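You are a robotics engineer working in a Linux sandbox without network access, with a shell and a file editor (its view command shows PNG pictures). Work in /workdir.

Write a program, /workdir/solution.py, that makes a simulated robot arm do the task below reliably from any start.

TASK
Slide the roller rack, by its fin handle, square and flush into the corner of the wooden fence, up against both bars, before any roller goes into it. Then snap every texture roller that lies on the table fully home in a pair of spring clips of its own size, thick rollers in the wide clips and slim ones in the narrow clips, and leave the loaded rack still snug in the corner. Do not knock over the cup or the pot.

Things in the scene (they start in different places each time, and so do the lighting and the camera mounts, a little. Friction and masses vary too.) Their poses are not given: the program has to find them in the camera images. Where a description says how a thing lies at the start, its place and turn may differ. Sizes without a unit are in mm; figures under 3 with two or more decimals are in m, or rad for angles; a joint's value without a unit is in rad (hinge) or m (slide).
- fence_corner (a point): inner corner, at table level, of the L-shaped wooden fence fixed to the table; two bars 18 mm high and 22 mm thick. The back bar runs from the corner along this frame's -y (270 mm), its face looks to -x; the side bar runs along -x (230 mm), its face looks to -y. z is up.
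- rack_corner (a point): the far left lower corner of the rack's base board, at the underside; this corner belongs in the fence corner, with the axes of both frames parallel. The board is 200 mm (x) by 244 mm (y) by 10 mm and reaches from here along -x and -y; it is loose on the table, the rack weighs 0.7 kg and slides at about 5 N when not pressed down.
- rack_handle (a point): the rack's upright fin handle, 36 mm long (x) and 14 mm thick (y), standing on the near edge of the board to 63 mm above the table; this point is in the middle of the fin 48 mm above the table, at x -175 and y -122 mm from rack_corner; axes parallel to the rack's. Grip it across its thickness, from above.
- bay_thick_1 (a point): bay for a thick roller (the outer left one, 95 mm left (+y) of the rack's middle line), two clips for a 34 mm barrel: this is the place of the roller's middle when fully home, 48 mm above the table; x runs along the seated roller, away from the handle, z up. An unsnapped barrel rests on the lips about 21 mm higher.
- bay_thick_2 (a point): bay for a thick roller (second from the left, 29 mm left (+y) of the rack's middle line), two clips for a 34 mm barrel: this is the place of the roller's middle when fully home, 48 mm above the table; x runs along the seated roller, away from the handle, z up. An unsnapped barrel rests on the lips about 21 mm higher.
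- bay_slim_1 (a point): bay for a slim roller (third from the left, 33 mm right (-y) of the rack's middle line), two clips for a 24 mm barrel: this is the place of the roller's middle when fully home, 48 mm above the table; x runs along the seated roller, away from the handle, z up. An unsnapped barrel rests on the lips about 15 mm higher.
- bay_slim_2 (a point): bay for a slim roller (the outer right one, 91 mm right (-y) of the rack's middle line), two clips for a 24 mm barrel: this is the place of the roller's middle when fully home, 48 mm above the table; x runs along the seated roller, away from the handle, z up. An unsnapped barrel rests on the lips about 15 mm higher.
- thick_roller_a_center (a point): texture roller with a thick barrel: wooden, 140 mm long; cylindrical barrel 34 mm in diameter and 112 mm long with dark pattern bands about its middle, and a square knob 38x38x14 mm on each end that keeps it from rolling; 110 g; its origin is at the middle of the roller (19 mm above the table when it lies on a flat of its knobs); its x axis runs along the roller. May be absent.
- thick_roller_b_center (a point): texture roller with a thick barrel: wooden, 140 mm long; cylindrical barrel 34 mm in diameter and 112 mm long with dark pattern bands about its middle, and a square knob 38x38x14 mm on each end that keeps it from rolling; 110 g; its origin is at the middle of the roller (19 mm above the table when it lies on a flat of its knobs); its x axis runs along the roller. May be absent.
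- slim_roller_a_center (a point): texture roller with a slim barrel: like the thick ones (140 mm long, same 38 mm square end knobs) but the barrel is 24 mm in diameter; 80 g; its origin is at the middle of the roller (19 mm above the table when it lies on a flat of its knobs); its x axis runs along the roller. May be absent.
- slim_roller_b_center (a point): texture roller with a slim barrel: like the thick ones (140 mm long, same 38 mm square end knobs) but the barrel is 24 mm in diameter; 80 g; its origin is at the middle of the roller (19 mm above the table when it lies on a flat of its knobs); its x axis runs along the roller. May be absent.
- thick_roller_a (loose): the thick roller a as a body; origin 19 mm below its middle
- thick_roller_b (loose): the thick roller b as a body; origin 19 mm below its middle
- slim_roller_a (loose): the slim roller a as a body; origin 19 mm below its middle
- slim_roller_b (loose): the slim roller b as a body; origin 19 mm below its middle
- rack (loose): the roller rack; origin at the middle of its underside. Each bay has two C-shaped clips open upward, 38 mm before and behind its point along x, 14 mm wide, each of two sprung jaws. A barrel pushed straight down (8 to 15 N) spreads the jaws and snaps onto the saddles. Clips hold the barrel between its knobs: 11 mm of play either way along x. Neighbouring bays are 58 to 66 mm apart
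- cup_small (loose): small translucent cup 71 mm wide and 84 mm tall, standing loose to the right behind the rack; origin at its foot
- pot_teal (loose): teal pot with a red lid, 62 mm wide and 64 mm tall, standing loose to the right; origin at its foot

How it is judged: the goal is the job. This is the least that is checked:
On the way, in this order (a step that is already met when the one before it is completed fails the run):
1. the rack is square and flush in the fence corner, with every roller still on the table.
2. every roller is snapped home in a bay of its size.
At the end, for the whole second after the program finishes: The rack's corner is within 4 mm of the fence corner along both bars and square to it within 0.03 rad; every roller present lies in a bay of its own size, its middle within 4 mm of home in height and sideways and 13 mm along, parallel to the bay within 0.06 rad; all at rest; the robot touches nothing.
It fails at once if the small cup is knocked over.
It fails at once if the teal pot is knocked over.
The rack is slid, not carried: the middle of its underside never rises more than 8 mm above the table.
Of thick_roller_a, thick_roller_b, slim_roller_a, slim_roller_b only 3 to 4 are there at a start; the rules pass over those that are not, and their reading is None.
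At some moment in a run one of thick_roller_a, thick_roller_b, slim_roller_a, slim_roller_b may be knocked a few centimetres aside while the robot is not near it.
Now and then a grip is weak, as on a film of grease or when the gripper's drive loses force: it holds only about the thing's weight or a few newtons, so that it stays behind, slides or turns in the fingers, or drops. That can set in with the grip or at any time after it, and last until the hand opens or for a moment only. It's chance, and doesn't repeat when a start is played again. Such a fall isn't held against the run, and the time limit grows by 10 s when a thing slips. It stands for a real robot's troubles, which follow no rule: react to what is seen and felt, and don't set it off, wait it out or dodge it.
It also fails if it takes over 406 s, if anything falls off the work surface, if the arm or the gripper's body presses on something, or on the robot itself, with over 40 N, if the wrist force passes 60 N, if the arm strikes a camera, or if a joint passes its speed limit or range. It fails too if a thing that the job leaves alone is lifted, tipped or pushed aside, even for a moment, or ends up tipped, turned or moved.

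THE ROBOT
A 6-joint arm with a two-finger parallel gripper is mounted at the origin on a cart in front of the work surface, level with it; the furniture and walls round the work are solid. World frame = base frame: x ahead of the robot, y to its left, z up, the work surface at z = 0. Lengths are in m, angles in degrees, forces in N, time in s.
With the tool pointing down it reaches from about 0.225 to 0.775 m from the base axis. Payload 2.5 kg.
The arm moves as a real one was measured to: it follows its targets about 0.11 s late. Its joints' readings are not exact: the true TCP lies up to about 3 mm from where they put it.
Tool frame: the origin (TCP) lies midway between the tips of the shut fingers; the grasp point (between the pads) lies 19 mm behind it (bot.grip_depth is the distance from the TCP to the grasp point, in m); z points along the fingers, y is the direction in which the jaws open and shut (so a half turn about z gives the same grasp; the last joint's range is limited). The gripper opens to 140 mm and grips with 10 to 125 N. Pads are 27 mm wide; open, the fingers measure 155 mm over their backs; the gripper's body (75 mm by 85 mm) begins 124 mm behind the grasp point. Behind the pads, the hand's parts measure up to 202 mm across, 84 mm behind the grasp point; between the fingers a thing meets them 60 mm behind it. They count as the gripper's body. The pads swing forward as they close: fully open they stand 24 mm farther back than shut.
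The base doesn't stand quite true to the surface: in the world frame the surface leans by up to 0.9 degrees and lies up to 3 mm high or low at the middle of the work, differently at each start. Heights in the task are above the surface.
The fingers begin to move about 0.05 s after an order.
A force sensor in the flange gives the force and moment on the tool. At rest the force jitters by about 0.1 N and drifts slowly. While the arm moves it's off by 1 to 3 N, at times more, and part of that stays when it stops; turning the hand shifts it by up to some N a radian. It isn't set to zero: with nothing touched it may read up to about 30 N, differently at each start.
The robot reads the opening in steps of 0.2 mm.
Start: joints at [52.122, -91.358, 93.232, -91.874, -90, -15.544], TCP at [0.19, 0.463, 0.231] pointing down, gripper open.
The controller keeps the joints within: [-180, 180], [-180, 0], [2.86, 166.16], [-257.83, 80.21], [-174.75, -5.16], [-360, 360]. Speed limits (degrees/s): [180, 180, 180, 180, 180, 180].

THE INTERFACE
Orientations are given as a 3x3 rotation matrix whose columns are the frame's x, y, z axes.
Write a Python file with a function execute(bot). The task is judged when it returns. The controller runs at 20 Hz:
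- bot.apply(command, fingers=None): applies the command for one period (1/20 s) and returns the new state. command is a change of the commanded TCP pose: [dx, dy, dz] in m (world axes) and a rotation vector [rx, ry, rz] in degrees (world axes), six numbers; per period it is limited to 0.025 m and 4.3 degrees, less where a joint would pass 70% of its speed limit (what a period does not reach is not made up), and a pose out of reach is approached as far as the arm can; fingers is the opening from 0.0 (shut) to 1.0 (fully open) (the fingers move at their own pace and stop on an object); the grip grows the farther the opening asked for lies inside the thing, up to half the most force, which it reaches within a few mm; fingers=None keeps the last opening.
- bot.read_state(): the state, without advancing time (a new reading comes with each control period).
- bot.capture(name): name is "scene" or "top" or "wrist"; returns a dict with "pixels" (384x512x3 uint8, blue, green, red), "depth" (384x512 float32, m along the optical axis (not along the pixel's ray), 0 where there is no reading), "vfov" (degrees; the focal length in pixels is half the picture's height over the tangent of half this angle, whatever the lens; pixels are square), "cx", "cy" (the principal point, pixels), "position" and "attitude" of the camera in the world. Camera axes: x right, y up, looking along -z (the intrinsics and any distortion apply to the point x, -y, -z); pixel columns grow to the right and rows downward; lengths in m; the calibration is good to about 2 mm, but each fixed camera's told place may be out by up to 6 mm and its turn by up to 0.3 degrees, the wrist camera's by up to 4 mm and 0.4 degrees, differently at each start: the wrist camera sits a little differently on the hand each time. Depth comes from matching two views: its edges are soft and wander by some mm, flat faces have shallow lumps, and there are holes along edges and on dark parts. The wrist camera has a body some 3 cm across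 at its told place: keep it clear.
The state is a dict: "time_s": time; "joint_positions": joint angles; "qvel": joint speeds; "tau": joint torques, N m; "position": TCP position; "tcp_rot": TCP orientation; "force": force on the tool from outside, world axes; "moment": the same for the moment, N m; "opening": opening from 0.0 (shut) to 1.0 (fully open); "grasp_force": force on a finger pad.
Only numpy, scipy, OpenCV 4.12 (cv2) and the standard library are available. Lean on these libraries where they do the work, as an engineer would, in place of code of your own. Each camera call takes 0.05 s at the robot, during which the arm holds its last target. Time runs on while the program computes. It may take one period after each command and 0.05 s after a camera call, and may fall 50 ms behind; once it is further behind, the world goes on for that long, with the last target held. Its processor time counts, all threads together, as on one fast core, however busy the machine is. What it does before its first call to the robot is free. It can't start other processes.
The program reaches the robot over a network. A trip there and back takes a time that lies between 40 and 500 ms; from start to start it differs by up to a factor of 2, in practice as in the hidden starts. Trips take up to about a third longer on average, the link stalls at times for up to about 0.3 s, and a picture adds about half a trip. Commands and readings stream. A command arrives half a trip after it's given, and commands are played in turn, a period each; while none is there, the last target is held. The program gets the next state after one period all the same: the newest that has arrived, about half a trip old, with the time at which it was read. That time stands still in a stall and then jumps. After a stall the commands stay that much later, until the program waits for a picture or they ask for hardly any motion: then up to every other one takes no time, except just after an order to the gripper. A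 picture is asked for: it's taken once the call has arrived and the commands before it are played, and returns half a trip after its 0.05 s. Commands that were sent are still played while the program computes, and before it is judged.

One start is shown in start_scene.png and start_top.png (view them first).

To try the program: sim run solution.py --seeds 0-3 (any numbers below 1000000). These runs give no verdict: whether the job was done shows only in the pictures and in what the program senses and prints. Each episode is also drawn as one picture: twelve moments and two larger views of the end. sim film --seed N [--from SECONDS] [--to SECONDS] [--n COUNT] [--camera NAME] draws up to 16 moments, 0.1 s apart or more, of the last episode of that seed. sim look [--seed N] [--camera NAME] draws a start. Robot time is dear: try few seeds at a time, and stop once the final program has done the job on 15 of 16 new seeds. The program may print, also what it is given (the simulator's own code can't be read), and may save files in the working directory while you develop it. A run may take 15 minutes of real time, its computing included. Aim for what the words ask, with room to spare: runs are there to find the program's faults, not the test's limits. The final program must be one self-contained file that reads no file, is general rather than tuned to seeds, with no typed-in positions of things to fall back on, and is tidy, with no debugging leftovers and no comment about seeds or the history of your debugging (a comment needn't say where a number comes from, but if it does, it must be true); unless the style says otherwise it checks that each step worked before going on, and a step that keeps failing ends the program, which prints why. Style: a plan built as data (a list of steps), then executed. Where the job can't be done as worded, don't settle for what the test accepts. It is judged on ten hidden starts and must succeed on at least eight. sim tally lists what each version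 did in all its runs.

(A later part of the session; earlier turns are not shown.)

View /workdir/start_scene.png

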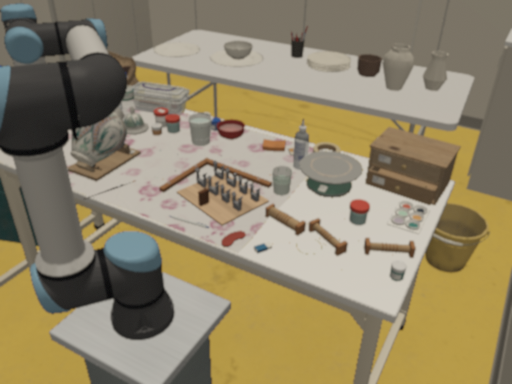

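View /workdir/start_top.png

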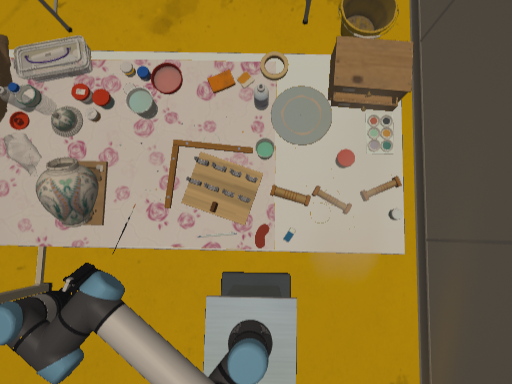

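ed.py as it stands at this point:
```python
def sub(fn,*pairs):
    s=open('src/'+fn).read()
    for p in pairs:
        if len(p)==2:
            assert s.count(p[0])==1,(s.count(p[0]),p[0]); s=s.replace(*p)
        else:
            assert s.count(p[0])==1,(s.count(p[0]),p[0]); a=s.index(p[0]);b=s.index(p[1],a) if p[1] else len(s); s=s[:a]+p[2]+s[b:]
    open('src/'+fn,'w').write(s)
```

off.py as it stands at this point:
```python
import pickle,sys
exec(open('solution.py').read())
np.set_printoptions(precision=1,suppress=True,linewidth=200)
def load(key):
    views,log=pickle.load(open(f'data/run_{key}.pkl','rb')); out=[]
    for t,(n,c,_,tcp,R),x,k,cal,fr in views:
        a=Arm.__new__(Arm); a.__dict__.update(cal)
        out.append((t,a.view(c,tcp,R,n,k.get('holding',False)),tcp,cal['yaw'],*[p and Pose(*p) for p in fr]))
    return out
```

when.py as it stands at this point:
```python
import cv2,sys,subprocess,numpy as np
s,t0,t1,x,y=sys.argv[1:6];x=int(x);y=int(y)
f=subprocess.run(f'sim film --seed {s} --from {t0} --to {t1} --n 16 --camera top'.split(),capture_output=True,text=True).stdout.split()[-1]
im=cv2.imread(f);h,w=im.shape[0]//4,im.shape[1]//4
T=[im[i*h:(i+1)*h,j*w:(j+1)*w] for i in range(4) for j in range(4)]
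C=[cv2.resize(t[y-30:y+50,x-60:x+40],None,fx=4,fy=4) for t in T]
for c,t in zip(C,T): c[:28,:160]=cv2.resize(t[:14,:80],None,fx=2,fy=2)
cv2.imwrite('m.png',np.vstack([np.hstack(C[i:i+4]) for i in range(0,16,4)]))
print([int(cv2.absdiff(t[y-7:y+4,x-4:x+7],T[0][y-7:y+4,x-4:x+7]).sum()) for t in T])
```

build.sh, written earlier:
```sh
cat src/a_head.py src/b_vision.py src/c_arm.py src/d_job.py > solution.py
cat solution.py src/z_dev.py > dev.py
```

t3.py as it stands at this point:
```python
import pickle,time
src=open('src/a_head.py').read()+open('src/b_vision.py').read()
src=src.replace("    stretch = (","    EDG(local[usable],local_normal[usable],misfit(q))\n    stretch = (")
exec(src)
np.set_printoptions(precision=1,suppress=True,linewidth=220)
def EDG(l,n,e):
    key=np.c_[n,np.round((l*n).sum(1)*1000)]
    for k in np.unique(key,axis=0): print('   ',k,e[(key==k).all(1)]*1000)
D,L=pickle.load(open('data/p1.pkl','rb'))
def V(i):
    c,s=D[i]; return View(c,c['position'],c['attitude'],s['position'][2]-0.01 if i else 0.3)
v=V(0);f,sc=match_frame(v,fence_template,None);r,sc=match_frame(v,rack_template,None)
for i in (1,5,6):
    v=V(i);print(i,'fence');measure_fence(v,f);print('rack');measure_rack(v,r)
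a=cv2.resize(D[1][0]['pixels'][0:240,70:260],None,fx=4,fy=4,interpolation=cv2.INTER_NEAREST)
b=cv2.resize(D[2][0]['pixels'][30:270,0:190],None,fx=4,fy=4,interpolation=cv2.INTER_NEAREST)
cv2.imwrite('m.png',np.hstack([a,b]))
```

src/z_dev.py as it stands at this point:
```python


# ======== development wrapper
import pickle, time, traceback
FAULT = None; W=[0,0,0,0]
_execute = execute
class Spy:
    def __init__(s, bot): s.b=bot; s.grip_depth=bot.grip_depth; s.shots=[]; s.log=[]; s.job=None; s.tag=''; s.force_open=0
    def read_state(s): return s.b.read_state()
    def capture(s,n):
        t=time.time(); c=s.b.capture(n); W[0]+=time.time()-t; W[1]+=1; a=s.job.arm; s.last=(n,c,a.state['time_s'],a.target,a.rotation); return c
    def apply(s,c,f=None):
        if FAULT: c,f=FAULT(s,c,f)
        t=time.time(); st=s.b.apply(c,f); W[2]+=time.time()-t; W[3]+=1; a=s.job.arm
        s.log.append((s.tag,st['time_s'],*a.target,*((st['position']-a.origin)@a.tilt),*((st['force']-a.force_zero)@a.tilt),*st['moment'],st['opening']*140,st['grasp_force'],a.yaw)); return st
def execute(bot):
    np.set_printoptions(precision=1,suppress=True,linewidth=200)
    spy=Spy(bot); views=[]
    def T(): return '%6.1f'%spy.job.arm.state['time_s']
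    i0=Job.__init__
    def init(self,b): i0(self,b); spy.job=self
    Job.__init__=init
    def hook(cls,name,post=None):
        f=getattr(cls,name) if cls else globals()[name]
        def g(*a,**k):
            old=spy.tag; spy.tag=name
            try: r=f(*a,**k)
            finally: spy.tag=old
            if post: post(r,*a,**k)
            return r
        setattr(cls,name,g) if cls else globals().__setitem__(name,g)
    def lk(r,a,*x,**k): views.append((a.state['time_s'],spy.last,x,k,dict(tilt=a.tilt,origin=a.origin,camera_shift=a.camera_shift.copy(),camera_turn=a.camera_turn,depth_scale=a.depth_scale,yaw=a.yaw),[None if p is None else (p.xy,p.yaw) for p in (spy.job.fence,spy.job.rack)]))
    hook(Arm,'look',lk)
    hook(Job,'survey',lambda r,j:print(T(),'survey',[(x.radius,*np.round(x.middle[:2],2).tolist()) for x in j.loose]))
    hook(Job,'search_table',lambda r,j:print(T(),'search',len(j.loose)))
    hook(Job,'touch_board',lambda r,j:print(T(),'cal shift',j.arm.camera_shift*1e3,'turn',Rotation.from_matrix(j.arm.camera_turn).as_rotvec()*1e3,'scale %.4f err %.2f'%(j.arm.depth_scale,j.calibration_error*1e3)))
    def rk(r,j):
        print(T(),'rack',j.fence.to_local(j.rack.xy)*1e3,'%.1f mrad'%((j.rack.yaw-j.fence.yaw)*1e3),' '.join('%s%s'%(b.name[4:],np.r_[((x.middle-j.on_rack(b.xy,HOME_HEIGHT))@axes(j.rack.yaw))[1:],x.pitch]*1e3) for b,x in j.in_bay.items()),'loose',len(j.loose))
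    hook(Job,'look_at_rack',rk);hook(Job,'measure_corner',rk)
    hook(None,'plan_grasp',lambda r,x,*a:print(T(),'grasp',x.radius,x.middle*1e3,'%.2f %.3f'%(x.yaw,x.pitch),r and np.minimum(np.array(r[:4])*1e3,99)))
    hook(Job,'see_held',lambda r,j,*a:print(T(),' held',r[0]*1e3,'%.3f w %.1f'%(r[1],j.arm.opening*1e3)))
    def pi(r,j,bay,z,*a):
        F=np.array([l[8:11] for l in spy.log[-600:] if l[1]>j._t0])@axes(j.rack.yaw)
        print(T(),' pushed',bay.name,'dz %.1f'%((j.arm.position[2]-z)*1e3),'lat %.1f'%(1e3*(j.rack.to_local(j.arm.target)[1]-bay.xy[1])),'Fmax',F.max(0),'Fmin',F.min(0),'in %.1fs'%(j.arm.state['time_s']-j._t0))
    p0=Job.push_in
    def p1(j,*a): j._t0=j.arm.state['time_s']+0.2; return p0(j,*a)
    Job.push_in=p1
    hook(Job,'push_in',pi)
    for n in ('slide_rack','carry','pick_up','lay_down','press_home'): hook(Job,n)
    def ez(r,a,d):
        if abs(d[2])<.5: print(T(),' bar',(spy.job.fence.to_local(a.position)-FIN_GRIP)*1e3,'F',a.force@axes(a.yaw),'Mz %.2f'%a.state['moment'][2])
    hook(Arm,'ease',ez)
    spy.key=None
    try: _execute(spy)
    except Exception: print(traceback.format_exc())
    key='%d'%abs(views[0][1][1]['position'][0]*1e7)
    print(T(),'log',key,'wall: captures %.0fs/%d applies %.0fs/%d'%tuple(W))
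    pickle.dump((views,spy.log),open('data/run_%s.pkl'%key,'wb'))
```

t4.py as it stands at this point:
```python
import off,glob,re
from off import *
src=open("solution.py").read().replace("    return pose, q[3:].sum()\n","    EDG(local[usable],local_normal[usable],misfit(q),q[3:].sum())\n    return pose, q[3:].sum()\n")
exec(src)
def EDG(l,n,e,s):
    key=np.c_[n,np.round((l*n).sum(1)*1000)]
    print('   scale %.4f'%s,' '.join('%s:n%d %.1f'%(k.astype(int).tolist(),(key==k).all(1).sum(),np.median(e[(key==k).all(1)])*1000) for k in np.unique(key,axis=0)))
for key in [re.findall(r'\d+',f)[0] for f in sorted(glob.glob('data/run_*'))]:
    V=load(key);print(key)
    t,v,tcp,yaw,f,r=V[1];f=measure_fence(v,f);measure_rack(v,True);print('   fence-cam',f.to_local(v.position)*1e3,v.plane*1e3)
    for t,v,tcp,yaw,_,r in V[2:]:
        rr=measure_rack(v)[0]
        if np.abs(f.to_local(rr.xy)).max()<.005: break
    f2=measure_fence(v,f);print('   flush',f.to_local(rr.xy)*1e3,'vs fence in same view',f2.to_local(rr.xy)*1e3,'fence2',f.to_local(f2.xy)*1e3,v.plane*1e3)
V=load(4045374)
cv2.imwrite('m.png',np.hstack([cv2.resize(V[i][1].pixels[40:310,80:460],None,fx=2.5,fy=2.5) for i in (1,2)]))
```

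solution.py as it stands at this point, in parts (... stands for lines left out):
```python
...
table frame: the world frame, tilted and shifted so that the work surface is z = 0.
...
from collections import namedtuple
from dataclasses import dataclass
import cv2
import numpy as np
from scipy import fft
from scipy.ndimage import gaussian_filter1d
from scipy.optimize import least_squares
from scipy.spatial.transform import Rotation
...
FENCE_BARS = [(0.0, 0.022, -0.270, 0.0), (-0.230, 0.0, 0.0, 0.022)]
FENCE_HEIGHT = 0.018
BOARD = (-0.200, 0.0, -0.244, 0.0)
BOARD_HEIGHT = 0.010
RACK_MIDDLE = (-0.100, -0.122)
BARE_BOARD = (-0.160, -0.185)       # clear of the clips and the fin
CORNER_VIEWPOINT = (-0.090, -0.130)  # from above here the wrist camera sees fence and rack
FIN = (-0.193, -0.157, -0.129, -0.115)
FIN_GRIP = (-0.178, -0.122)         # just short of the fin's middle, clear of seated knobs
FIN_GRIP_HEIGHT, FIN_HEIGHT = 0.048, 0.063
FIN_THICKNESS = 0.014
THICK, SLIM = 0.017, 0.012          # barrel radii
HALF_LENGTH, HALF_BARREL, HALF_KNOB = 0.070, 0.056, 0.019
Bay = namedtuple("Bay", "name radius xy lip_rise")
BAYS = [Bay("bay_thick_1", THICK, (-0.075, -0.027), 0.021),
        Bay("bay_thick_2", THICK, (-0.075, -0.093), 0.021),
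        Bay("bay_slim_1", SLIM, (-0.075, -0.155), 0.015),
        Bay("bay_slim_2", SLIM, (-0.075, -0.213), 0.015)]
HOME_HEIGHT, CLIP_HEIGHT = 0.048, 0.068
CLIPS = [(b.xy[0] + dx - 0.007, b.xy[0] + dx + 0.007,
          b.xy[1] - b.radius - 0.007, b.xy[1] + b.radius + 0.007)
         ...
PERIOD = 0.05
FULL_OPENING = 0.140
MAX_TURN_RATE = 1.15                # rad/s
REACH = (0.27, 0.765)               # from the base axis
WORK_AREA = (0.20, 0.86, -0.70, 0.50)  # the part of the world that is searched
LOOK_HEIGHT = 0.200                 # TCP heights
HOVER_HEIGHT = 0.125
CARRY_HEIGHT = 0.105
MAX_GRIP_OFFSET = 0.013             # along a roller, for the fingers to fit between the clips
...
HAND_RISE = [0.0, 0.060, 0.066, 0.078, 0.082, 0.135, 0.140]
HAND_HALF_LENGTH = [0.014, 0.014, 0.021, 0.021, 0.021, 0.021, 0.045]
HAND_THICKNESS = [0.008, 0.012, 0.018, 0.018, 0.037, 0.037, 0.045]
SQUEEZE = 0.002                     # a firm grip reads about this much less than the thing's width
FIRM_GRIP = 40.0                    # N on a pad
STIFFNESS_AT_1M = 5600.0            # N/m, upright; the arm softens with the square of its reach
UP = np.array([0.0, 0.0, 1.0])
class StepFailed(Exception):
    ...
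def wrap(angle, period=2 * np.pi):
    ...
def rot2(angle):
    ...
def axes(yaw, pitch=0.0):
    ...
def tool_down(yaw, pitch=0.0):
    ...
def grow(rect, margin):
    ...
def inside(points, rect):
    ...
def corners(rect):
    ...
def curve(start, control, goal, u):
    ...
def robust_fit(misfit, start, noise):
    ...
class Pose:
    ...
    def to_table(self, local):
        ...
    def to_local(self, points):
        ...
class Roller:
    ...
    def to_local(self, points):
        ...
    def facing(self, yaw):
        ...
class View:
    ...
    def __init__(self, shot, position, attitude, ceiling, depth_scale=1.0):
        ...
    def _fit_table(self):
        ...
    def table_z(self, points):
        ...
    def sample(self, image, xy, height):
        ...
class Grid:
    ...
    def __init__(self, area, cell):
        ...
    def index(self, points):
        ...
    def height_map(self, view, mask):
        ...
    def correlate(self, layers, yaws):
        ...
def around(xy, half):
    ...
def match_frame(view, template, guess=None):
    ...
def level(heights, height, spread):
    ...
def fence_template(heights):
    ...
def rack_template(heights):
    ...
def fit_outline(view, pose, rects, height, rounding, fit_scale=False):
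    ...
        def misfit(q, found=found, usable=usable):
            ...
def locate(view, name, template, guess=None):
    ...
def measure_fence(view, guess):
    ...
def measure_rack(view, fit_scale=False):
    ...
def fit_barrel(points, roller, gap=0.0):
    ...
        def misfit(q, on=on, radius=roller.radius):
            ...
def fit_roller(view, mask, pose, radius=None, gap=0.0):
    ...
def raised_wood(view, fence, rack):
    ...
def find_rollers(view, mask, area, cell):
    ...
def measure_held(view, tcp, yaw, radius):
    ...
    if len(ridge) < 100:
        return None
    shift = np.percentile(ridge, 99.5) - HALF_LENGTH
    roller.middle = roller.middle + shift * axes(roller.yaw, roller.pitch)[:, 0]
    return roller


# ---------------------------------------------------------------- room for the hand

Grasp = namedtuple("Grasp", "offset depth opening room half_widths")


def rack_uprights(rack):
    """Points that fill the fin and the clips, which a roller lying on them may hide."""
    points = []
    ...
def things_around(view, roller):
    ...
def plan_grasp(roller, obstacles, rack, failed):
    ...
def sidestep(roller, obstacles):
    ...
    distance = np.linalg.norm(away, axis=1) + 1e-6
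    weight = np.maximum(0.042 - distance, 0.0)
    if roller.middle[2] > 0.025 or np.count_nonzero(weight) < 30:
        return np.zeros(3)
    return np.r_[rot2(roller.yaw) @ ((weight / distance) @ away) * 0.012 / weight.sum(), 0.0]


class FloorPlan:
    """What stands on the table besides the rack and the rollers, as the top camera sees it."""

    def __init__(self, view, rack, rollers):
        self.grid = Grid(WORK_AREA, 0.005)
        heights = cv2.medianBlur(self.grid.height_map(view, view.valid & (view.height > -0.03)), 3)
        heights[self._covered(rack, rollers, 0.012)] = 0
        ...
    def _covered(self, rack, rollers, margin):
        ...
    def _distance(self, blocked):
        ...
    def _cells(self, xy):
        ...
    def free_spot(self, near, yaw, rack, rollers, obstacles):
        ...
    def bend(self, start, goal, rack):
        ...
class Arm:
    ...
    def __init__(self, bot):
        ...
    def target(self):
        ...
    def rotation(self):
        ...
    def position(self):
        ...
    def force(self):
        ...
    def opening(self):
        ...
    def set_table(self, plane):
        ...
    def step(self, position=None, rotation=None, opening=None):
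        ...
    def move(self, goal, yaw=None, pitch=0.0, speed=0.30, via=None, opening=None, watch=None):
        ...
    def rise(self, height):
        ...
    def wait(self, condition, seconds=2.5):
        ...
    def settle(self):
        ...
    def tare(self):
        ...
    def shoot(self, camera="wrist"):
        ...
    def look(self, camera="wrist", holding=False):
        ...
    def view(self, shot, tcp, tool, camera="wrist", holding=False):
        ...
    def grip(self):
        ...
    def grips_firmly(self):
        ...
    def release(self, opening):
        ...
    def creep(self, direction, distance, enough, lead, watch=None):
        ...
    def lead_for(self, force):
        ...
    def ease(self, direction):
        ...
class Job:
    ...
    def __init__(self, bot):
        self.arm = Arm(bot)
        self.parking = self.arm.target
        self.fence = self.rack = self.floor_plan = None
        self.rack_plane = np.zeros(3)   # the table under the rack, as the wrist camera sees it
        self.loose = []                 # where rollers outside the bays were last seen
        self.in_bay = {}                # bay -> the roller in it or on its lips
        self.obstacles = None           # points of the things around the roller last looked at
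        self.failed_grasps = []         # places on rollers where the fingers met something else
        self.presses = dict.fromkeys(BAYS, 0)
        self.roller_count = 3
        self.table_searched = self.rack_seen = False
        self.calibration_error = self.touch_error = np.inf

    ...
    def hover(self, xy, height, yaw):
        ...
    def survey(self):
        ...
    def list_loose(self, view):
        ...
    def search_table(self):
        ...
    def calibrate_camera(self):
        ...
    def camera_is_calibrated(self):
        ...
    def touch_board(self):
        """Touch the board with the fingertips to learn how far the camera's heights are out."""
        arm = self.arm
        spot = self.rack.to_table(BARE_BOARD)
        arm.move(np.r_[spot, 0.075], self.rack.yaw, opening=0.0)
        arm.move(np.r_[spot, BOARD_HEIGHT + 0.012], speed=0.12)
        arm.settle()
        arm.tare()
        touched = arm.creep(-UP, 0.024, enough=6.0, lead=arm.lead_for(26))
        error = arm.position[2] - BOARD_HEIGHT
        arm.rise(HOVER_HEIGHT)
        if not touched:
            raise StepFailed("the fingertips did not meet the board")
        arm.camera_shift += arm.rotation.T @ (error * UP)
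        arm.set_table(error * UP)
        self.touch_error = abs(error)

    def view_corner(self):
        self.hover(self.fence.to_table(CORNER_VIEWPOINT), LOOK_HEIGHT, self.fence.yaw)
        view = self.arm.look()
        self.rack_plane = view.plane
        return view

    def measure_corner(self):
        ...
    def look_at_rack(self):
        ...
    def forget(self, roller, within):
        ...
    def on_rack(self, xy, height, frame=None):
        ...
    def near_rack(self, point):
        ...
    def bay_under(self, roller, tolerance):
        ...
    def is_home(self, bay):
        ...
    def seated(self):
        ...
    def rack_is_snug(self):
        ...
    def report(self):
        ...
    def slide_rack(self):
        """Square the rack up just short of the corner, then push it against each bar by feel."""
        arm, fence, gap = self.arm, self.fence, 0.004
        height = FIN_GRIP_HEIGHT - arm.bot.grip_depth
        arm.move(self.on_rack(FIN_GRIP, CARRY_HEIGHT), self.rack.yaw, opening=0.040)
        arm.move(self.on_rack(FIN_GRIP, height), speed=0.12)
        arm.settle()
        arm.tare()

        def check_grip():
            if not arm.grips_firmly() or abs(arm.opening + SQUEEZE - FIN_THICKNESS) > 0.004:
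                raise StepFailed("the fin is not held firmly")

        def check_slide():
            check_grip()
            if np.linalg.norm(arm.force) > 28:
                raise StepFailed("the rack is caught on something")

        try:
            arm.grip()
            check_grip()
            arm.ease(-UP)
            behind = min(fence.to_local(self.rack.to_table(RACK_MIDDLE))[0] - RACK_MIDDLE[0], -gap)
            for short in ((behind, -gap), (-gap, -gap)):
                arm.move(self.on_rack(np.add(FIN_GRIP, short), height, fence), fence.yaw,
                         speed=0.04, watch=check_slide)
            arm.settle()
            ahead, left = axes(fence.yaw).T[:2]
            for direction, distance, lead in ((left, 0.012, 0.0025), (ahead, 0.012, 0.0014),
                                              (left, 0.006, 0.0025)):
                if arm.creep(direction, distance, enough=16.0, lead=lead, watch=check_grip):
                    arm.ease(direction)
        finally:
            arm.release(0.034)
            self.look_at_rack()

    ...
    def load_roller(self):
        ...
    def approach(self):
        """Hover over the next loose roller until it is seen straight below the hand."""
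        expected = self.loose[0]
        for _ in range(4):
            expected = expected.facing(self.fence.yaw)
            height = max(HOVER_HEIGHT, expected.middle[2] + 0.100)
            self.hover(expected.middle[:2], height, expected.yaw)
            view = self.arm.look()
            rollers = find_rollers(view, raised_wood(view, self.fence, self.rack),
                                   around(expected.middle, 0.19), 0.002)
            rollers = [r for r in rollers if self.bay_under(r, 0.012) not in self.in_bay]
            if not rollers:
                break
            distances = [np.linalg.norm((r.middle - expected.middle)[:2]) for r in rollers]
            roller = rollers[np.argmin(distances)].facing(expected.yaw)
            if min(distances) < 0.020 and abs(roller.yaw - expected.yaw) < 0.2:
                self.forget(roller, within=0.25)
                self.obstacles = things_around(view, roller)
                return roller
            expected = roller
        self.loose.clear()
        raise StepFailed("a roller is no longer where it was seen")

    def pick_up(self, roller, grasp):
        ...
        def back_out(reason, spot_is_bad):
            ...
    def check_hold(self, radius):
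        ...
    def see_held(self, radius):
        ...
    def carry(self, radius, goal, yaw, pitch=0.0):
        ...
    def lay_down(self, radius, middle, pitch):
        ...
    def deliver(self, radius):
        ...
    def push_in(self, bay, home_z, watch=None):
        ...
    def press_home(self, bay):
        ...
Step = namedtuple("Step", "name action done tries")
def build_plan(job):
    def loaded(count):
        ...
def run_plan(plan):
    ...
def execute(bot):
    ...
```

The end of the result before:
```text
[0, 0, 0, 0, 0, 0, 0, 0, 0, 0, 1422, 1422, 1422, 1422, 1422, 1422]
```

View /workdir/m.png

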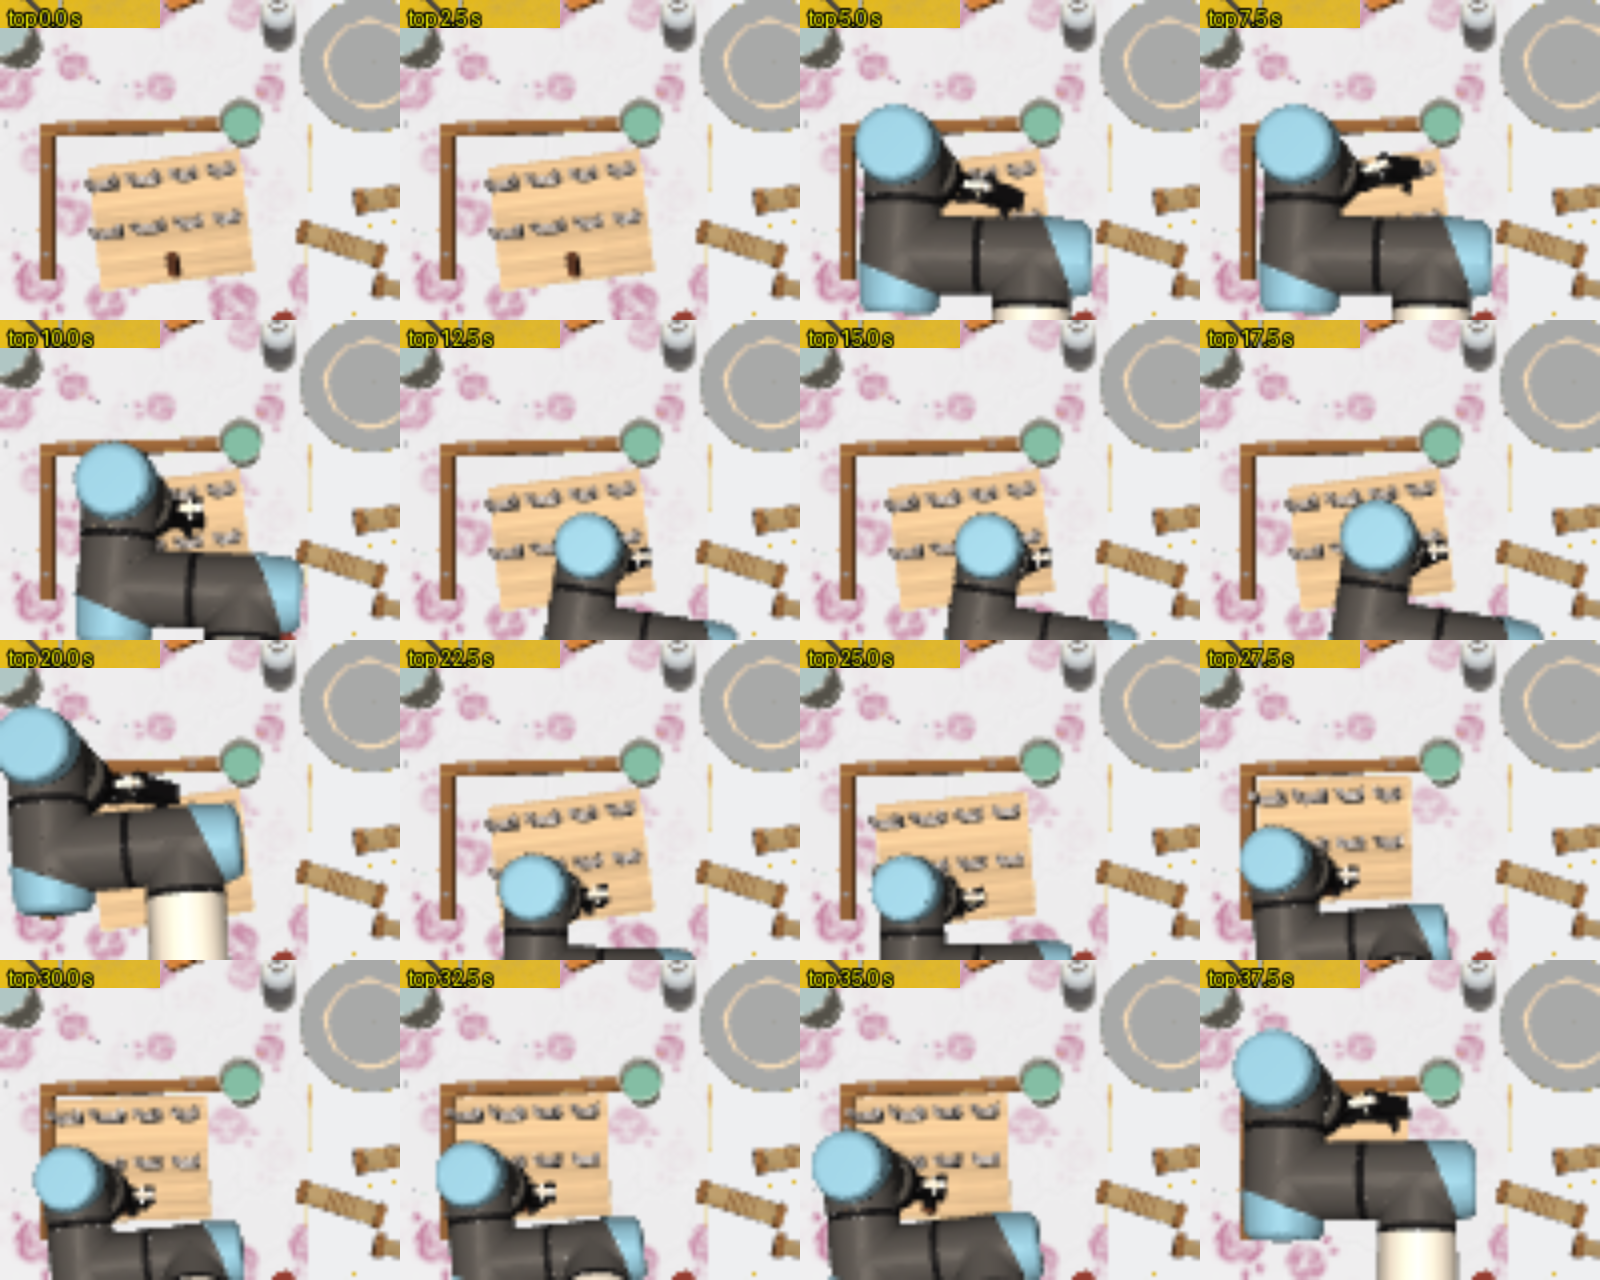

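```bash
cd /workdir; python3 - <<'E'
from ed import sub
sub('b_vision.py',("room for the hand\n","room to move\n"),
("class FloorPlan:",'''def plan_slide(view, fence, rack, gap):
    """Waypoints (x, y, turn) of the rack relative to its home, ending `gap` short of both bars.

    It goes sideways while squaring up, then ahead. It first backs off as far as is needed for
    its far right corner to pass whatever stands there."""
    points = view.points[view.valid & (view.height > FENCE_HEIGHT + 0.008)]
    x, y = rack.to_local(points).T
    points = fence.to_local(points[(x > 0.0) | (y < BOARD[2] - 0.04 * (x < -0.025))]) - RACK_MIDDLE
    start = np.r_[fence.to_local(rack.to_table(RACK_MIDDLE)) - RACK_MIDDLE, rack.yaw - fence.yaw]

    def clearance(pose):
        outside = np.abs((points - pose[:2]) @ rot2(pose[2])) - np.abs(RACK_MIDDLE)
        return np.linalg.norm(np.maximum(outside, 0), axis=1) + np.minimum(outside.max(1), 0)

    wanted = np.minimum(clearance(start), 0.012)
    options = []
    for back in (0.0, 0.008, 0.016, 0.028):
        route = [start - [back, 0, 0], np.array([min(start[0], -gap) - back, -gap, 0.0])]
        shortfall = np.max([wanted - clearance(pose) for pose in np.linspace(*route, 25)], 0)
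        worst = np.sort(np.r_[shortfall, np.zeros(8)])[-8]      # a few points may be noise
        options.append((worst + 0.1 * back, route if back else route[1:]))
    return min(options, key=lambda option: option[0])[1] + [np.array([-gap, -gap, 0.0])]


class FloorPlan:'''))
sub('d_job.py',
("        self.fence = self.rack = self.floor_plan = None\n","        self.fence = self.rack = self.floor_plan = self.corner_view = None\n"),
("        view = self.arm.look()\n        self.rack_plane = view.plane\n        return view\n","        self.corner_view = self.arm.look()\n        self.rack_plane = self.corner_view.plane\n        return self.corner_view\n"),
("        arm, fence, gap = self.arm, self.fence, 0.004\n","        arm, fence = self.arm, self.fence\n        route = plan_slide(self.corner_view, fence, self.rack, gap=0.004)\n"),
("            behind = min(fence","            arm.settle()\n            ahead",'''            for x, y, turn in route:
                fin = np.add(RACK_MIDDLE, (x, y)) + rot2(turn) @ np.subtract(FIN_GRIP, RACK_MIDDLE)
                arm.move(self.on_rack(fin, height, fence), fence.yaw + turn,
                         speed=0.04, watch=check_slide)
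'''))
sub('z_dev.py',("    hook(Job,'see_held'","    hook(None,'plan_slide',lambda r,*a,**k:print(T(),'route',[x*1e3 for x in r]))\n    hook(Job,'see_held'"))
E
sh build.sh; awk 'length>100{print FILENAME": "FNR}' solution.py; python3 - <<'E'
from off import *
import glob,re,time
for key in [re.findall(r'\d+',f)[0] for f in sorted(glob.glob('data/run_*'))]:
    V=load(key);t,v,tcp,yaw,f,r=V[1];f=measure_fence(v,f);r=measure_rack(v)[0];t0=time.time()
    print(key,[x*1e3 for x in plan_slide(v,f,r,.004)],round(time.time()-t0,2),end=' | loaded: ')
    v=[x for x in V if abs(x[2][2]-.2)<.001][-1][1];print([x*1e3 for x in plan_slide(v,f,measure_rack(v)[0],.004)])
E
(cat dev.py; echo '
_bp=build_plan
def build_plan(j):
    return _bp(j)[:5]') > short.py; sim run short.py --seeds 200,1 | grep -v drawn; python3 when.py 200 19 40 138 90
```

```text
3641103 [array([-51.3,  -4. ,   0. ]), array([-4., -4.,  0.])] 0.01 | loaded: [array([-4., -4.,  0.]), array([-4., -4.,  0.])]
3717234 [array([-35.8,  -4. ,   0. ]), array([-4., -4.,  0.])] 0.02 | loaded: [array([-4., -4.,  0.]), array([-4., -4.,  0.])]
3727791 [array([-46.,  -4.,   0.]), array([-4., -4.,  0.])] 0.01 | loaded: [array([-4., -4.,  0.]), array([-4., -4.,  0.])]
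3769886 [array([-46.6,  -4. ,   0. ]), array([-4., -4.,  0.])] 0.02 | loaded: [array([-4., -4.,  0.]), array([-4., -4.,  0.])]
3786650 [array([-45.1,  -4. ,   0. ]), array([-4., -4.,  0.])] 0.01 | loaded: [array([-4., -4.,  0.]), array([-4., -4.,  0.])]
3821626 [array([-40.8,  -4. ,   0. ]), array([-4., -4.,  0.])] 0.01 | loaded: [array([-4., -4.,  0.]), array([-4., -4.,  0.])]
3940730 [array([-35.2,  -4. ,   0. ]), array([-4., -4.,  0.])] 0.07 | loaded: [array([-4., -4.,  0.]), array([-4., -4.,  0.])]
4045374 [array([-47.1,  -4. ,   0. ]), array([-4., -4.,  0.])] 0.12 | loaded: [array([-4., -4.,  0.]), array([-4., -4.,  0.])]
4073298 [array([-48.4,  -4. ,   0. ]), array([-4., -4.,  0.])] 0.1 | loaded: [array([-4., -4.,  0.]), array([-4., -4.,  0.])]
4099283 [array([-46.,  -4.,   0.]), array([-4., -4.,  0.])] 0.02 | loaded: [array([-4., -4.,  0.]), array([-4., -4.,  0.])]
4129828 [array([-52.3,  -4. ,   0. ]), array([-4., -4.,  0.])] 0.05 | loaded: [array([-4., -4.,  0.]), array([-4., -4.,  0.])]
seed 200: ran (38.02 s, 1.39 s of it while the program computed)
  peaks (forces smoothed over 0.04 s; joint_speed as a share of its limit): {'wrist_N': 32.93, 'joint_speed': 0.54}
  printed:
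       0.8 survey [(0.017, 0.51, -0.13), (0.017, 0.59, -0.22), (0.012, 0.43, -0.25), (0.012, 0.58, -0.32)]
      17.1 cal shift [ 1.   0.2 -3.1] turn [-3.6  0.4  0. ] scale 1.0021 err 0.02
      19.5 rack [-50.7 -52.4] 95.1 mrad  loose 4
      19.5 route [array([-38.6,  -4. ,   0. ]), array([-4., -4.,  0.])]
      29.5  bar [-3.6  1.3] F [ -3.1 -17.3   7.9] Mz -0.38
      32.3  bar [0.6 0.8] F [-17.7  -5.4  18.7] Mz -0.45
      33.1  bar [0.4 1.2] F [-10.5 -17.3  12.8] Mz -0.43
      36.3 rack [ 0.2 -0.7] -0.5 mrad  loose 4
    Done, with 0 rollers home: rack corner at (+0.2, -0.7) mm and -0.001 rad from the fence's; rollers above home, in mm: .
      36.3 log 3741655 wall: captures 9s/5 applies 80s/649
seed 1: ran (36.83 s, 1.27 s of it while the program computed)
  peaks (forces smoothed over 0.04 s; joint_speed as a share of its limit): {'wrist_N': 29.72, 'joint_speed': 0.55}
  printed:
       0.7 survey [(0.017, 0.55, -0.12), (0.017, 0.49, -0.31), (0.012, 0.64, -0.27), (0.012, 0.49, -0.44)]
      16.9 cal shift [ 3.2  2.  -1. ] turn [-2.2  2.7 -0. ] scale 1.0076 err 0.02
      18.9 rack [-47.2 -74. ] -43.6 mrad  loose 4
      18.9 route [array([-52.4,  -4. ,   0. ]), array([-4., -4.,  0.])]
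      28.7  bar [-3.6  0.8] F [  0.3 -16.2   2. ] Mz -0.26
      31.1  bar [0.6 0.4] F [-18.7  -3.7  17.7] Mz -0.24
      32.1  bar [0.4 0.8] F [ -8.  -16.8   8.5] Mz -0.09
      35.2 rack [-0.5 -0.7] 0.7 mrad  loose 4
    Done, with 0 rollers home: rack corner at (-0.5, -0.7) mm and +0.001 rad from the fence's; rollers above home, in mm: .
      35.2 log 4129828 wall: captures 11s/5 applies 80s/634
2 run
[0, 0, 0, 0, 1338, 1338, 1338, 1338, 1338, 1338, 1338, 1338, 1338, 1338, 1338, 1338]
```

```bash
cd /workdir && cat src/d_job.py
```

```bash
cd /workdir && cat src/a_head.py src/b_vision.py
```

```bash
cd /workdir && cat src/c_arm.py; cat off.py when.py ends.py; cat src/z_dev.py
```

```text
# ---------------------------------------------------------------- the job

class Job:
    """What is known about the scene, and the actions and checks of the plan."""

    def __init__(self, bot):
        self.arm = Arm(bot)
        self.parking = self.arm.target
        self.fence = self.rack = self.floor_plan = self.corner_view = None
        self.rack_plane = np.zeros(3)   # the table under the rack, as the wrist camera sees it
        self.loose = []                 # where rollers outside the bays were last seen
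        self.in_bay = {}                # bay -> the roller in it or on its lips
        self.obstacles = None           # points of the things around the roller last looked at
        self.failed_grasps = []         # places on rollers where the fingers met something else
        self.presses = dict.fromkeys(BAYS, 0)
        self.roller_count = 3
        self.table_searched = self.rack_seen = False
        self.calibration_error = self.touch_error = np.inf

    # ---- looking

    def hover(self, xy, height, yaw):
        """Bring the open hand over a place, keeping above the things on the table."""
        radius = np.linalg.norm(xy)
        goal = np.r_[xy * np.clip(radius, *REACH) / radius, height]
        self.arm.rise(min(height, HOVER_HEIGHT))
        start = self.arm.target
        arc = 0.25 * np.linalg.norm(goal[:2] - start[:2]) * UP
        self.arm.move(goal, yaw, via=(start + goal) / 2 + arc, opening=FULL_OPENING)

    def survey(self):
        """Find the fence, the rack and the rollers roughly, before the arm hides them."""
        view = self.arm.look("top")
        self.fence = locate(view, "fence", fence_template)
        self.rack = locate(view, "rack", rack_template)
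        self.list_loose(view)
        self.roller_count = int(np.clip(len(self.loose), 3, 4))

    def list_loose(self, view):
        rollers = find_rollers(view, raised_wood(view, self.fence, self.rack), WORK_AREA, 0.004)
        self.floor_plan = FloorPlan(view, self.rack, rollers)
        self.loose = sorted((r for r in rollers if self.bay_under(r, 0.02) not in self.in_bay),
                            key=lambda r: (-r.radius, -r.middle[1]))

    def search_table(self):
        self.hover(self.parking[:2], self.parking[2], self.arm.yaw)
        self.list_loose(self.arm.look("top"))
        self.table_searched = not self.loose

    def calibrate_camera(self):
        """See the rack with the hand turned both ways: the camera's errors turn with the hand."""
        arm, spot, shots = self.arm, self.rack.to_table(RACK_MIDDLE), []
        for yaw in (self.rack.yaw + np.pi, self.rack.yaw):
            self.hover(spot, LOOK_HEIGHT, yaw)
            shots.append((arm.shoot(), arm.target, arm.rotation))
        tool = arm.rotation
        turned, straight = (arm.view(*shot) for shot in shots)
        slope = (straight.plane - turned.plane) / 2
        arm.camera_turn = (Rotation.from_rotvec(tool.T @ [-slope[1], slope[0], 0.0]).as_matrix()
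                           @ arm.camera_turn)
        scale_errors = [measure_rack(view, fit_scale=True)[1] for view in (turned, straight)]
        arm.depth_scale *= 1 + np.mean(scale_errors)
        for _ in range(2):
            views = [arm.view(*shot) for shot in shots]
            racks = [measure_rack(view)[0] for view in views]
            error = (racks[0].to_table(RACK_MIDDLE) - racks[1].to_table(RACK_MIDDLE)) / 2
            arm.camera_shift += tool.T @ np.r_[error, 0.0]
        self.calibration_error = np.linalg.norm(error) + 0.05 * abs(racks[0].yaw - racks[1].yaw)
        self.rack = racks[1]
        arm.set_table((views[0].plane + views[1].plane) / 2)

    def camera_is_calibrated(self):
        return self.calibration_error < 0.001 and abs(self.arm.depth_scale - 1) < 0.03

    def touch_board(self):
        """Touch the board with the fingertips to learn how far the camera's heights are out."""
        arm = self.arm
        spot = self.rack.to_table(BARE_BOARD)
        arm.move(np.r_[spot, 0.075], self.rack.yaw, opening=0.0)
        arm.move(np.r_[spot, BOARD_HEIGHT + 0.012], speed=0.12)
        arm.settle()
        arm.tare()
        touched = arm.creep(-UP, 0.024, enough=6.0, lead=arm.lead_for(26))
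        error = arm.position[2] - BOARD_HEIGHT
        arm.rise(HOVER_HEIGHT)
        if not touched:
            raise StepFailed("the fingertips did not meet the board")
        arm.camera_shift += arm.rotation.T @ (error * UP)
        arm.set_table(error * UP)
        self.touch_error = abs(error)

    def view_corner(self):
        self.hover(self.fence.to_table(CORNER_VIEWPOINT), LOOK_HEIGHT, self.fence.yaw)
        self.corner_view = self.arm.look()
        self.rack_plane = self.corner_view.plane
        return self.corner_view

    def measure_corner(self):
        view = self.view_corner()
        self.fence = measure_fence(view, self.fence)
        self.rack, self.rack_seen = measure_rack(view)[0], True

    def look_at_rack(self):
        """Measure the rack from above the corner and sort out the rollers seen on it."""
        view = self.view_corner()
        try:
            self.rack, self.rack_seen = measure_rack(view)[0], True
        except StepFailed:      # a fallen roller may hide its edges
            self.rack_seen = False
        mask = raised_wood(view, self.fence, self.rack)
        for bay in list(self.in_bay):
            pose = Pose(self.rack.to_table(bay.xy), self.rack.yaw)
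            seen = fit_roller(view, mask, pose, bay.radius)
            if seen and self.bay_under(seen, 0.006) == bay:
                self.in_bay[bay] = seen
            elif seen is None or not self.is_home(bay):     # else a fallen roller covers it
                del self.in_bay[bay]
        for roller in find_rollers(view, mask, around(self.rack.to_table(RACK_MIDDLE), 0.2), 0.002):
            bay = self.bay_under(roller, 0.006)
            if bay in self.in_bay or not self.near_rack(roller.middle):
                continue
            self.forget(roller, within=0.20)
            if bay and bay.radius == roller.radius and self.presses[bay] < 2:
                self.in_bay[bay] = roller.facing(self.rack.yaw)
            else:
                self.loose.insert(0, roller)

    def forget(self, roller, within):
        """Strike this roller's last known place from the list of loose ones."""
        distances = [np.linalg.norm((r.middle - roller.middle)[:2]) for r in self.loose]
        if distances and min(distances) < within:
            del self.loose[np.argmin(distances)]

    # ---- the rack and its bays

    def on_rack(self, xy, height, frame=None):
        xy = (frame or self.rack).to_table(xy)
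        return np.r_[xy, xy @ self.rack_plane[:2] + self.rack_plane[2] + height]

    def near_rack(self, point):
        return bool(inside(self.rack.to_local(point), grow(BOARD, 0.05)))

    def bay_under(self, roller, tolerance):
        """The bay that this roller lies in or on, if any."""
        for bay in BAYS:
            home = self.on_rack(bay.xy, HOME_HEIGHT)
            along, across, up = (roller.middle - home) @ axes(self.rack.yaw)
            askew = 0.04 * abs(wrap(roller.yaw - self.rack.yaw, np.pi))
            if (abs(along) < 0.011 + tolerance and max(abs(across), askew) < tolerance
                    and -0.004 - tolerance < up < bay.lip_rise + tolerance):
                return bay
        return None

    def is_home(self, bay):
        roller = self.in_bay[bay]
        error = roller.middle[2] - self.on_rack(bay.xy, HOME_HEIGHT)[2]
        return abs(error) < 0.0025 and abs(roller.pitch) < 0.04

    def seated(self):
        return sum(self.is_home(bay) for bay in self.in_bay)

    def rack_is_snug(self):
        """The rack can't be inside a bar, so a small negative gap is measuring error."""
        gaps = -self.fence.to_local(self.rack.xy)
        return (self.rack_seen and -0.003 < gaps.min() and gaps.max() < 0.0018
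                and abs(self.rack.yaw - self.fence.yaw) < 0.010)

    def report(self):
        along, across = 1000 * self.fence.to_local(self.rack.xy)
        heights = ", ".join(
            f"{bay.name} {1000 * (r.middle - self.on_rack(bay.xy, HOME_HEIGHT))[2]:+.1f}"
            for bay, r in self.in_bay.items())
        return (f"rack corner at ({along:+.1f}, {across:+.1f}) mm and "
                f"{self.rack.yaw - self.fence.yaw:+.3f} rad from the fence's; "
                f"rollers above home, in mm: {heights}")

    def slide_rack(self):
        """Square the rack up just short of the corner, then push it against each bar by feel."""
        arm, fence = self.arm, self.fence
        route = plan_slide(self.corner_view, fence, self.rack, gap=0.004)
        height = FIN_GRIP_HEIGHT - arm.bot.grip_depth
        arm.move(self.on_rack(FIN_GRIP, CARRY_HEIGHT), self.rack.yaw, opening=0.040)
        arm.move(self.on_rack(FIN_GRIP, height), speed=0.12)
        arm.settle()
        arm.tare()

        def check_grip():
            if not arm.grips_firmly() or abs(arm.opening + SQUEEZE - FIN_THICKNESS) > 0.004:
                raise StepFailed("the fin is not held firmly")

        def check_slide():
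            check_grip()
            if np.linalg.norm(arm.force) > 28:
                raise StepFailed("the rack is caught on something")

        try:
            arm.grip()
            check_grip()
            arm.ease(-UP)
            for x, y, turn in route:
                fin = np.add(RACK_MIDDLE, (x, y)) + rot2(turn) @ np.subtract(FIN_GRIP, RACK_MIDDLE)
                arm.move(self.on_rack(fin, height, fence), fence.yaw + turn,
                         speed=0.04, watch=check_slide)
            arm.settle()
            ahead, left = axes(fence.yaw).T[:2]
            for direction, distance, lead in ((left, 0.012, 0.0025), (ahead, 0.012, 0.0014),
                                              (left, 0.006, 0.0025)):
                if arm.creep(direction, distance, enough=16.0, lead=lead, watch=check_grip):
                    arm.ease(direction)
        finally:
            arm.release(0.034)
            self.look_at_rack()

    # ---- the rollers

    def load_roller(self):
        """Get one more roller home: one that rests on a bay's lips, or else a loose one."""
        perched = [bay for bay in self.in_bay if not self.is_home(bay)]
        if perched:
            self.press_home(perched[0])
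            return
        if not self.loose:
            self.search_table()
        if not self.loose:
            self.look_at_rack()
            return
        roller = self.approach()
        grasp = plan_grasp(roller, self.obstacles, self.rack, self.failed_grasps)
        if grasp is None:
            self.loose.append(roller)
            raise StepFailed("there is no room for the fingers beside a roller")
        radius = self.pick_up(roller, grasp)
        if abs(grasp.offset) > MAX_GRIP_OFFSET:
            self.lay_down(radius, np.array([-grasp.offset, 0.0, grasp.depth]), 0.0)
        else:
            self.deliver(radius)

    def approach(self):
        """Hover over the next loose roller until it is seen straight below the hand."""
        expected = self.loose[0]
        for _ in range(4):
            expected = expected.facing(self.fence.yaw)
            height = max(HOVER_HEIGHT, expected.middle[2] + 0.100)
            self.hover(expected.middle[:2], height, expected.yaw)
            view = self.arm.look()
            rollers = find_rollers(view, raised_wood(view, self.fence, self.rack),
                                   around(expected.middle, 0.19), 0.002)
            rollers = [r for r in rollers if self.bay_under(r, 0.012) not in self.in_bay]
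            if not rollers:
                break
            distances = [np.linalg.norm((r.middle - expected.middle)[:2]) for r in rollers]
            roller = rollers[np.argmin(distances)].facing(expected.yaw)
            if min(distances) < 0.020 and abs(roller.yaw - expected.yaw) < 0.2:
                self.forget(roller, within=0.25)
                self.obstacles = things_around(view, roller)
                return roller
            expected = roller
        self.loose.clear()
        raise StepFailed("a roller is no longer where it was seen")

    def pick_up(self, roller, grasp):
        """Grip and lift the roller; returns half its width between the fingers, as they find it.

        The hand goes in by feel where room is short, and comes out by feel near the rack."""
        arm = self.arm
        pitch = roller.pitch if abs(roller.pitch) > 0.04 else 0.0
        along, _, up = axes(roller.yaw, pitch).T
        spot = roller.middle + grasp.offset * along
        tcp = spot - grasp.depth * up
        near_rack = self.near_rack(roller.middle)

        def back_out(reason, spot_is_bad):
            arm.release(grasp.opening)
            arm.move(tcp + 0.095 * up, speed=0.08)
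            self.loose.insert(0, roller)
            if spot_is_bad:
                self.failed_grasps.append(spot)
            return StepFailed(reason)

        arm.move(tcp + 0.095 * up, roller.yaw, pitch, opening=grasp.opening)
        if near_rack or grasp.room < 0.004:
            arm.move(tcp + 0.040 * up, speed=0.10)
            arm.settle()
            arm.tare()
            if arm.creep(-up, 0.040, enough=6.0, lead=arm.lead_for(36)) or not arm.settle():
                raise back_out("the fingers met something on their way to a roller", True)
        else:
            arm.move(tcp, speed=0.10)
            arm.settle()
        arm.tare()
        width = arm.grip()
        radius = min(grasp.half_widths, key=lambda r: abs(2 * r - width))
        if abs(2 * radius - width) > 0.004:
            raise back_out("the fingers have no firm grip on a roller", width > 0)
        if near_rack and arm.creep(up, 0.016, enough=3.8, lead=0.003):
            arm.move(tcp, speed=0.02)
            raise back_out("a roller is caught on something", True)
        aside = sidestep(roller, self.obstacles)
        if near_rack or aside.any():
            arm.move(tcp + 0.045 * up + aside, speed=0.08)
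        arm.move(np.r_[arm.target[:2], max(CARRY_HEIGHT, tcp[2] + 0.06)], speed=0.12)
        if pitch:
            arm.move(arm.target, roller.yaw)
        return radius

    def check_hold(self, radius):
        if self.arm.opening + SQUEEZE < 2 * radius - 0.006:
            self.loose.insert(0, Roller(np.r_[self.arm.position[:2], HALF_KNOB], self.arm.yaw))
            raise StepFailed("the roller slipped out of the fingers")

    def see_held(self, radius):
        """The held roller's middle relative to the TCP (along, across, up) and its pitch."""
        arm = self.arm
        view = arm.look(holding=True)
        self.check_hold(radius)
        held = measure_held(view, arm.target, arm.yaw, radius)
        if held is None:
            self.lay_down(radius, np.zeros(3), np.pi / 2)
            raise StepFailed("the roller can't be seen in the fingers")
        middle = (held.middle - arm.target) @ axes(arm.yaw)
        if abs(middle[0]) > MAX_GRIP_OFFSET + 0.003 or middle[2] < 0.002 or abs(held.pitch) > 0.15:
            self.lay_down(radius, middle, held.pitch)
            raise StepFailed("the roller sat badly in the fingers and was laid down")
        return middle, held.pitch

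    def carry(self, radius, goal, yaw, pitch=0.0):
        start = self.arm.target
        bend = self.floor_plan.bend(start[:2], goal[:2], self.rack)
        via = np.r_[bend, max(start[2], goal[2])]
        self.arm.move(goal, yaw, pitch, speed=0.25, via=via, watch=lambda: self.check_hold(radius))

    def lay_down(self, radius, middle, pitch):
        """Put the held roller on a free spot, to be gripped anew."""
        arm = self.arm
        spot = self.floor_plan.free_spot(arm.target[:2], arm.yaw, self.rack, self.loose,
                                         self.obstacles[self.obstacles[:, 2] > 0.006])
        lean = -pitch if abs(pitch) < 0.5 else 0.0
        middle = axes(arm.yaw, lean) @ middle
        self.carry(radius, np.r_[spot - middle[:2], arm.target[2]], arm.yaw, lean)
        # Above `clear`, neither the roller nor the fingers can meet a roller lying on the table.
        sag = HALF_LENGTH * abs(np.sin(pitch + lean))
        clear = 2 * HALF_KNOB + 0.004 + max(HALF_KNOB + sag - middle[2], 0.0)
        arm.move(np.r_[arm.target[:2], min(clear, arm.target[2])], speed=0.10)
        arm.settle()
        arm.tare()
        lowest = max(HALF_KNOB + 0.003 - middle[2], 0.006)
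        if arm.creep(-UP, arm.target[2] - lowest, enough=5.0, lead=arm.lead_for(36)):
            arm.ease(-UP)
        arm.release(2 * radius + 0.020)
        self.loose.insert(0, Roller(np.r_[spot, HALF_KNOB], arm.yaw))

    def deliver(self, radius):
        """Carry the held roller to a free bay of its size and push it into the clips."""
        arm = self.arm
        middle, pitch = self.see_held(radius)
        bay = next((b for b in BAYS if b.radius == radius and b not in self.in_bay), None)
        if bay is None:
            self.lay_down(radius, middle, pitch)
            raise StepFailed("no bay of the roller's size is free")
        try:
            self.carry(radius, self.on_rack(bay.xy, CARRY_HEIGHT), self.rack.yaw)
            middle, pitch = self.see_held(radius)
            lean = -pitch if abs(pitch) > 0.03 else 0.0
            along, _, up = axes(0.0, lean) @ middle
            home = self.on_rack(np.subtract(bay.xy, (0.7 * along, 0.0)), HOME_HEIGHT - up)
            arm.move(np.r_[home[:2], arm.target[2]], self.rack.yaw, lean, speed=0.05)
            self.push_in(bay, home[2], lambda: self.check_hold(radius))
        except StepFailed:
            if self.near_rack(arm.position):
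                self.look_at_rack()
            raise
        arm.release(2 * radius + 0.012)
        self.in_bay[bay] = Roller(self.on_rack(bay.xy, HOME_HEIGHT + bay.lip_rise), self.rack.yaw)
        self.look_at_rack()

    def push_in(self, bay, home_z, watch=None):
        """Lower to the lips, push through them, and feel for the saddles."""
        arm = self.arm
        arm.tare()
        for above_home, enough, lead in ((bay.lip_rise + 0.001, 12.0, 0.010),
                                         (0.002, 26.0, arm.lead_for(40)),
                                         (-0.005, 16.0, arm.lead_for(30))):
            stopped = arm.creep(-UP, arm.target[2] - home_z - above_home, enough, lead, watch)
        if stopped:
            arm.ease(-UP)

    def press_home(self, bay):
        """Press on the barrel with the shut fingertips, which needs no grip."""
        self.presses[bay] += 1
        crest = self.on_rack(bay.xy, HOME_HEIGHT + bay.radius)
        self.arm.move(np.r_[crest[:2], HOVER_HEIGHT], self.rack.yaw, opening=0.0)
        self.arm.settle()
        self.push_in(bay, crest[2])
        if self.presses[bay] == 2 and self.arm.position[2] > crest[2] + bay.lip_rise - 0.004:
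            del self.in_bay[bay]
        self.look_at_rack()


# ---------------------------------------------------------------- the plan

Step = namedtuple("Step", "name action done tries")


def build_plan(job):
    def loaded(count):
        return lambda: job.seated() >= count or (job.table_searched
                                                 and job.seated() >= job.roller_count)

    return [
        Step("survey the table", job.survey, lambda: bool(job.loose), 3),
        Step("calibrate the wrist camera", job.calibrate_camera, job.camera_is_calibrated, 3),
        Step("touch the board", job.touch_board, lambda: job.touch_error < 0.011, 2),
        Step("measure the corner", job.measure_corner, lambda: job.rack_seen, 3),
        Step("slide the rack into the corner", job.slide_rack, job.rack_is_snug, 5),
        *[Step(f"load roller {n}", job.load_roller, loaded(n), 8) for n in range(1, len(BAYS) + 1)],
        Step("leave the loaded rack snug", job.slide_rack, job.rack_is_snug, 4),
    ]


def run_plan(plan):
    """Repeat each step's action until its check holds; stop at a step that keeps failing."""
    for step in plan:
        reason, tries = "", 0
        while not step.done():
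            if tries == step.tries:
                print(f"Stopped: could not {step.name} in {tries} tries: {reason}.")
                return False
            tries += 1
            try:
                step.action()
                reason = "its check does not hold"
            except StepFailed as failure:
                reason = str(failure)
                print(f"{step.name}, try {tries}: {reason}")
    return True


def execute(bot):
    cv2.setNumThreads(1)
    job = Job(bot)
    if run_plan(build_plan(job)):
        print(f"Done, with {job.seated()} rollers home: {job.report()}.")
    job.arm.rise(HOVER_HEIGHT)
    job.arm.settle()
```

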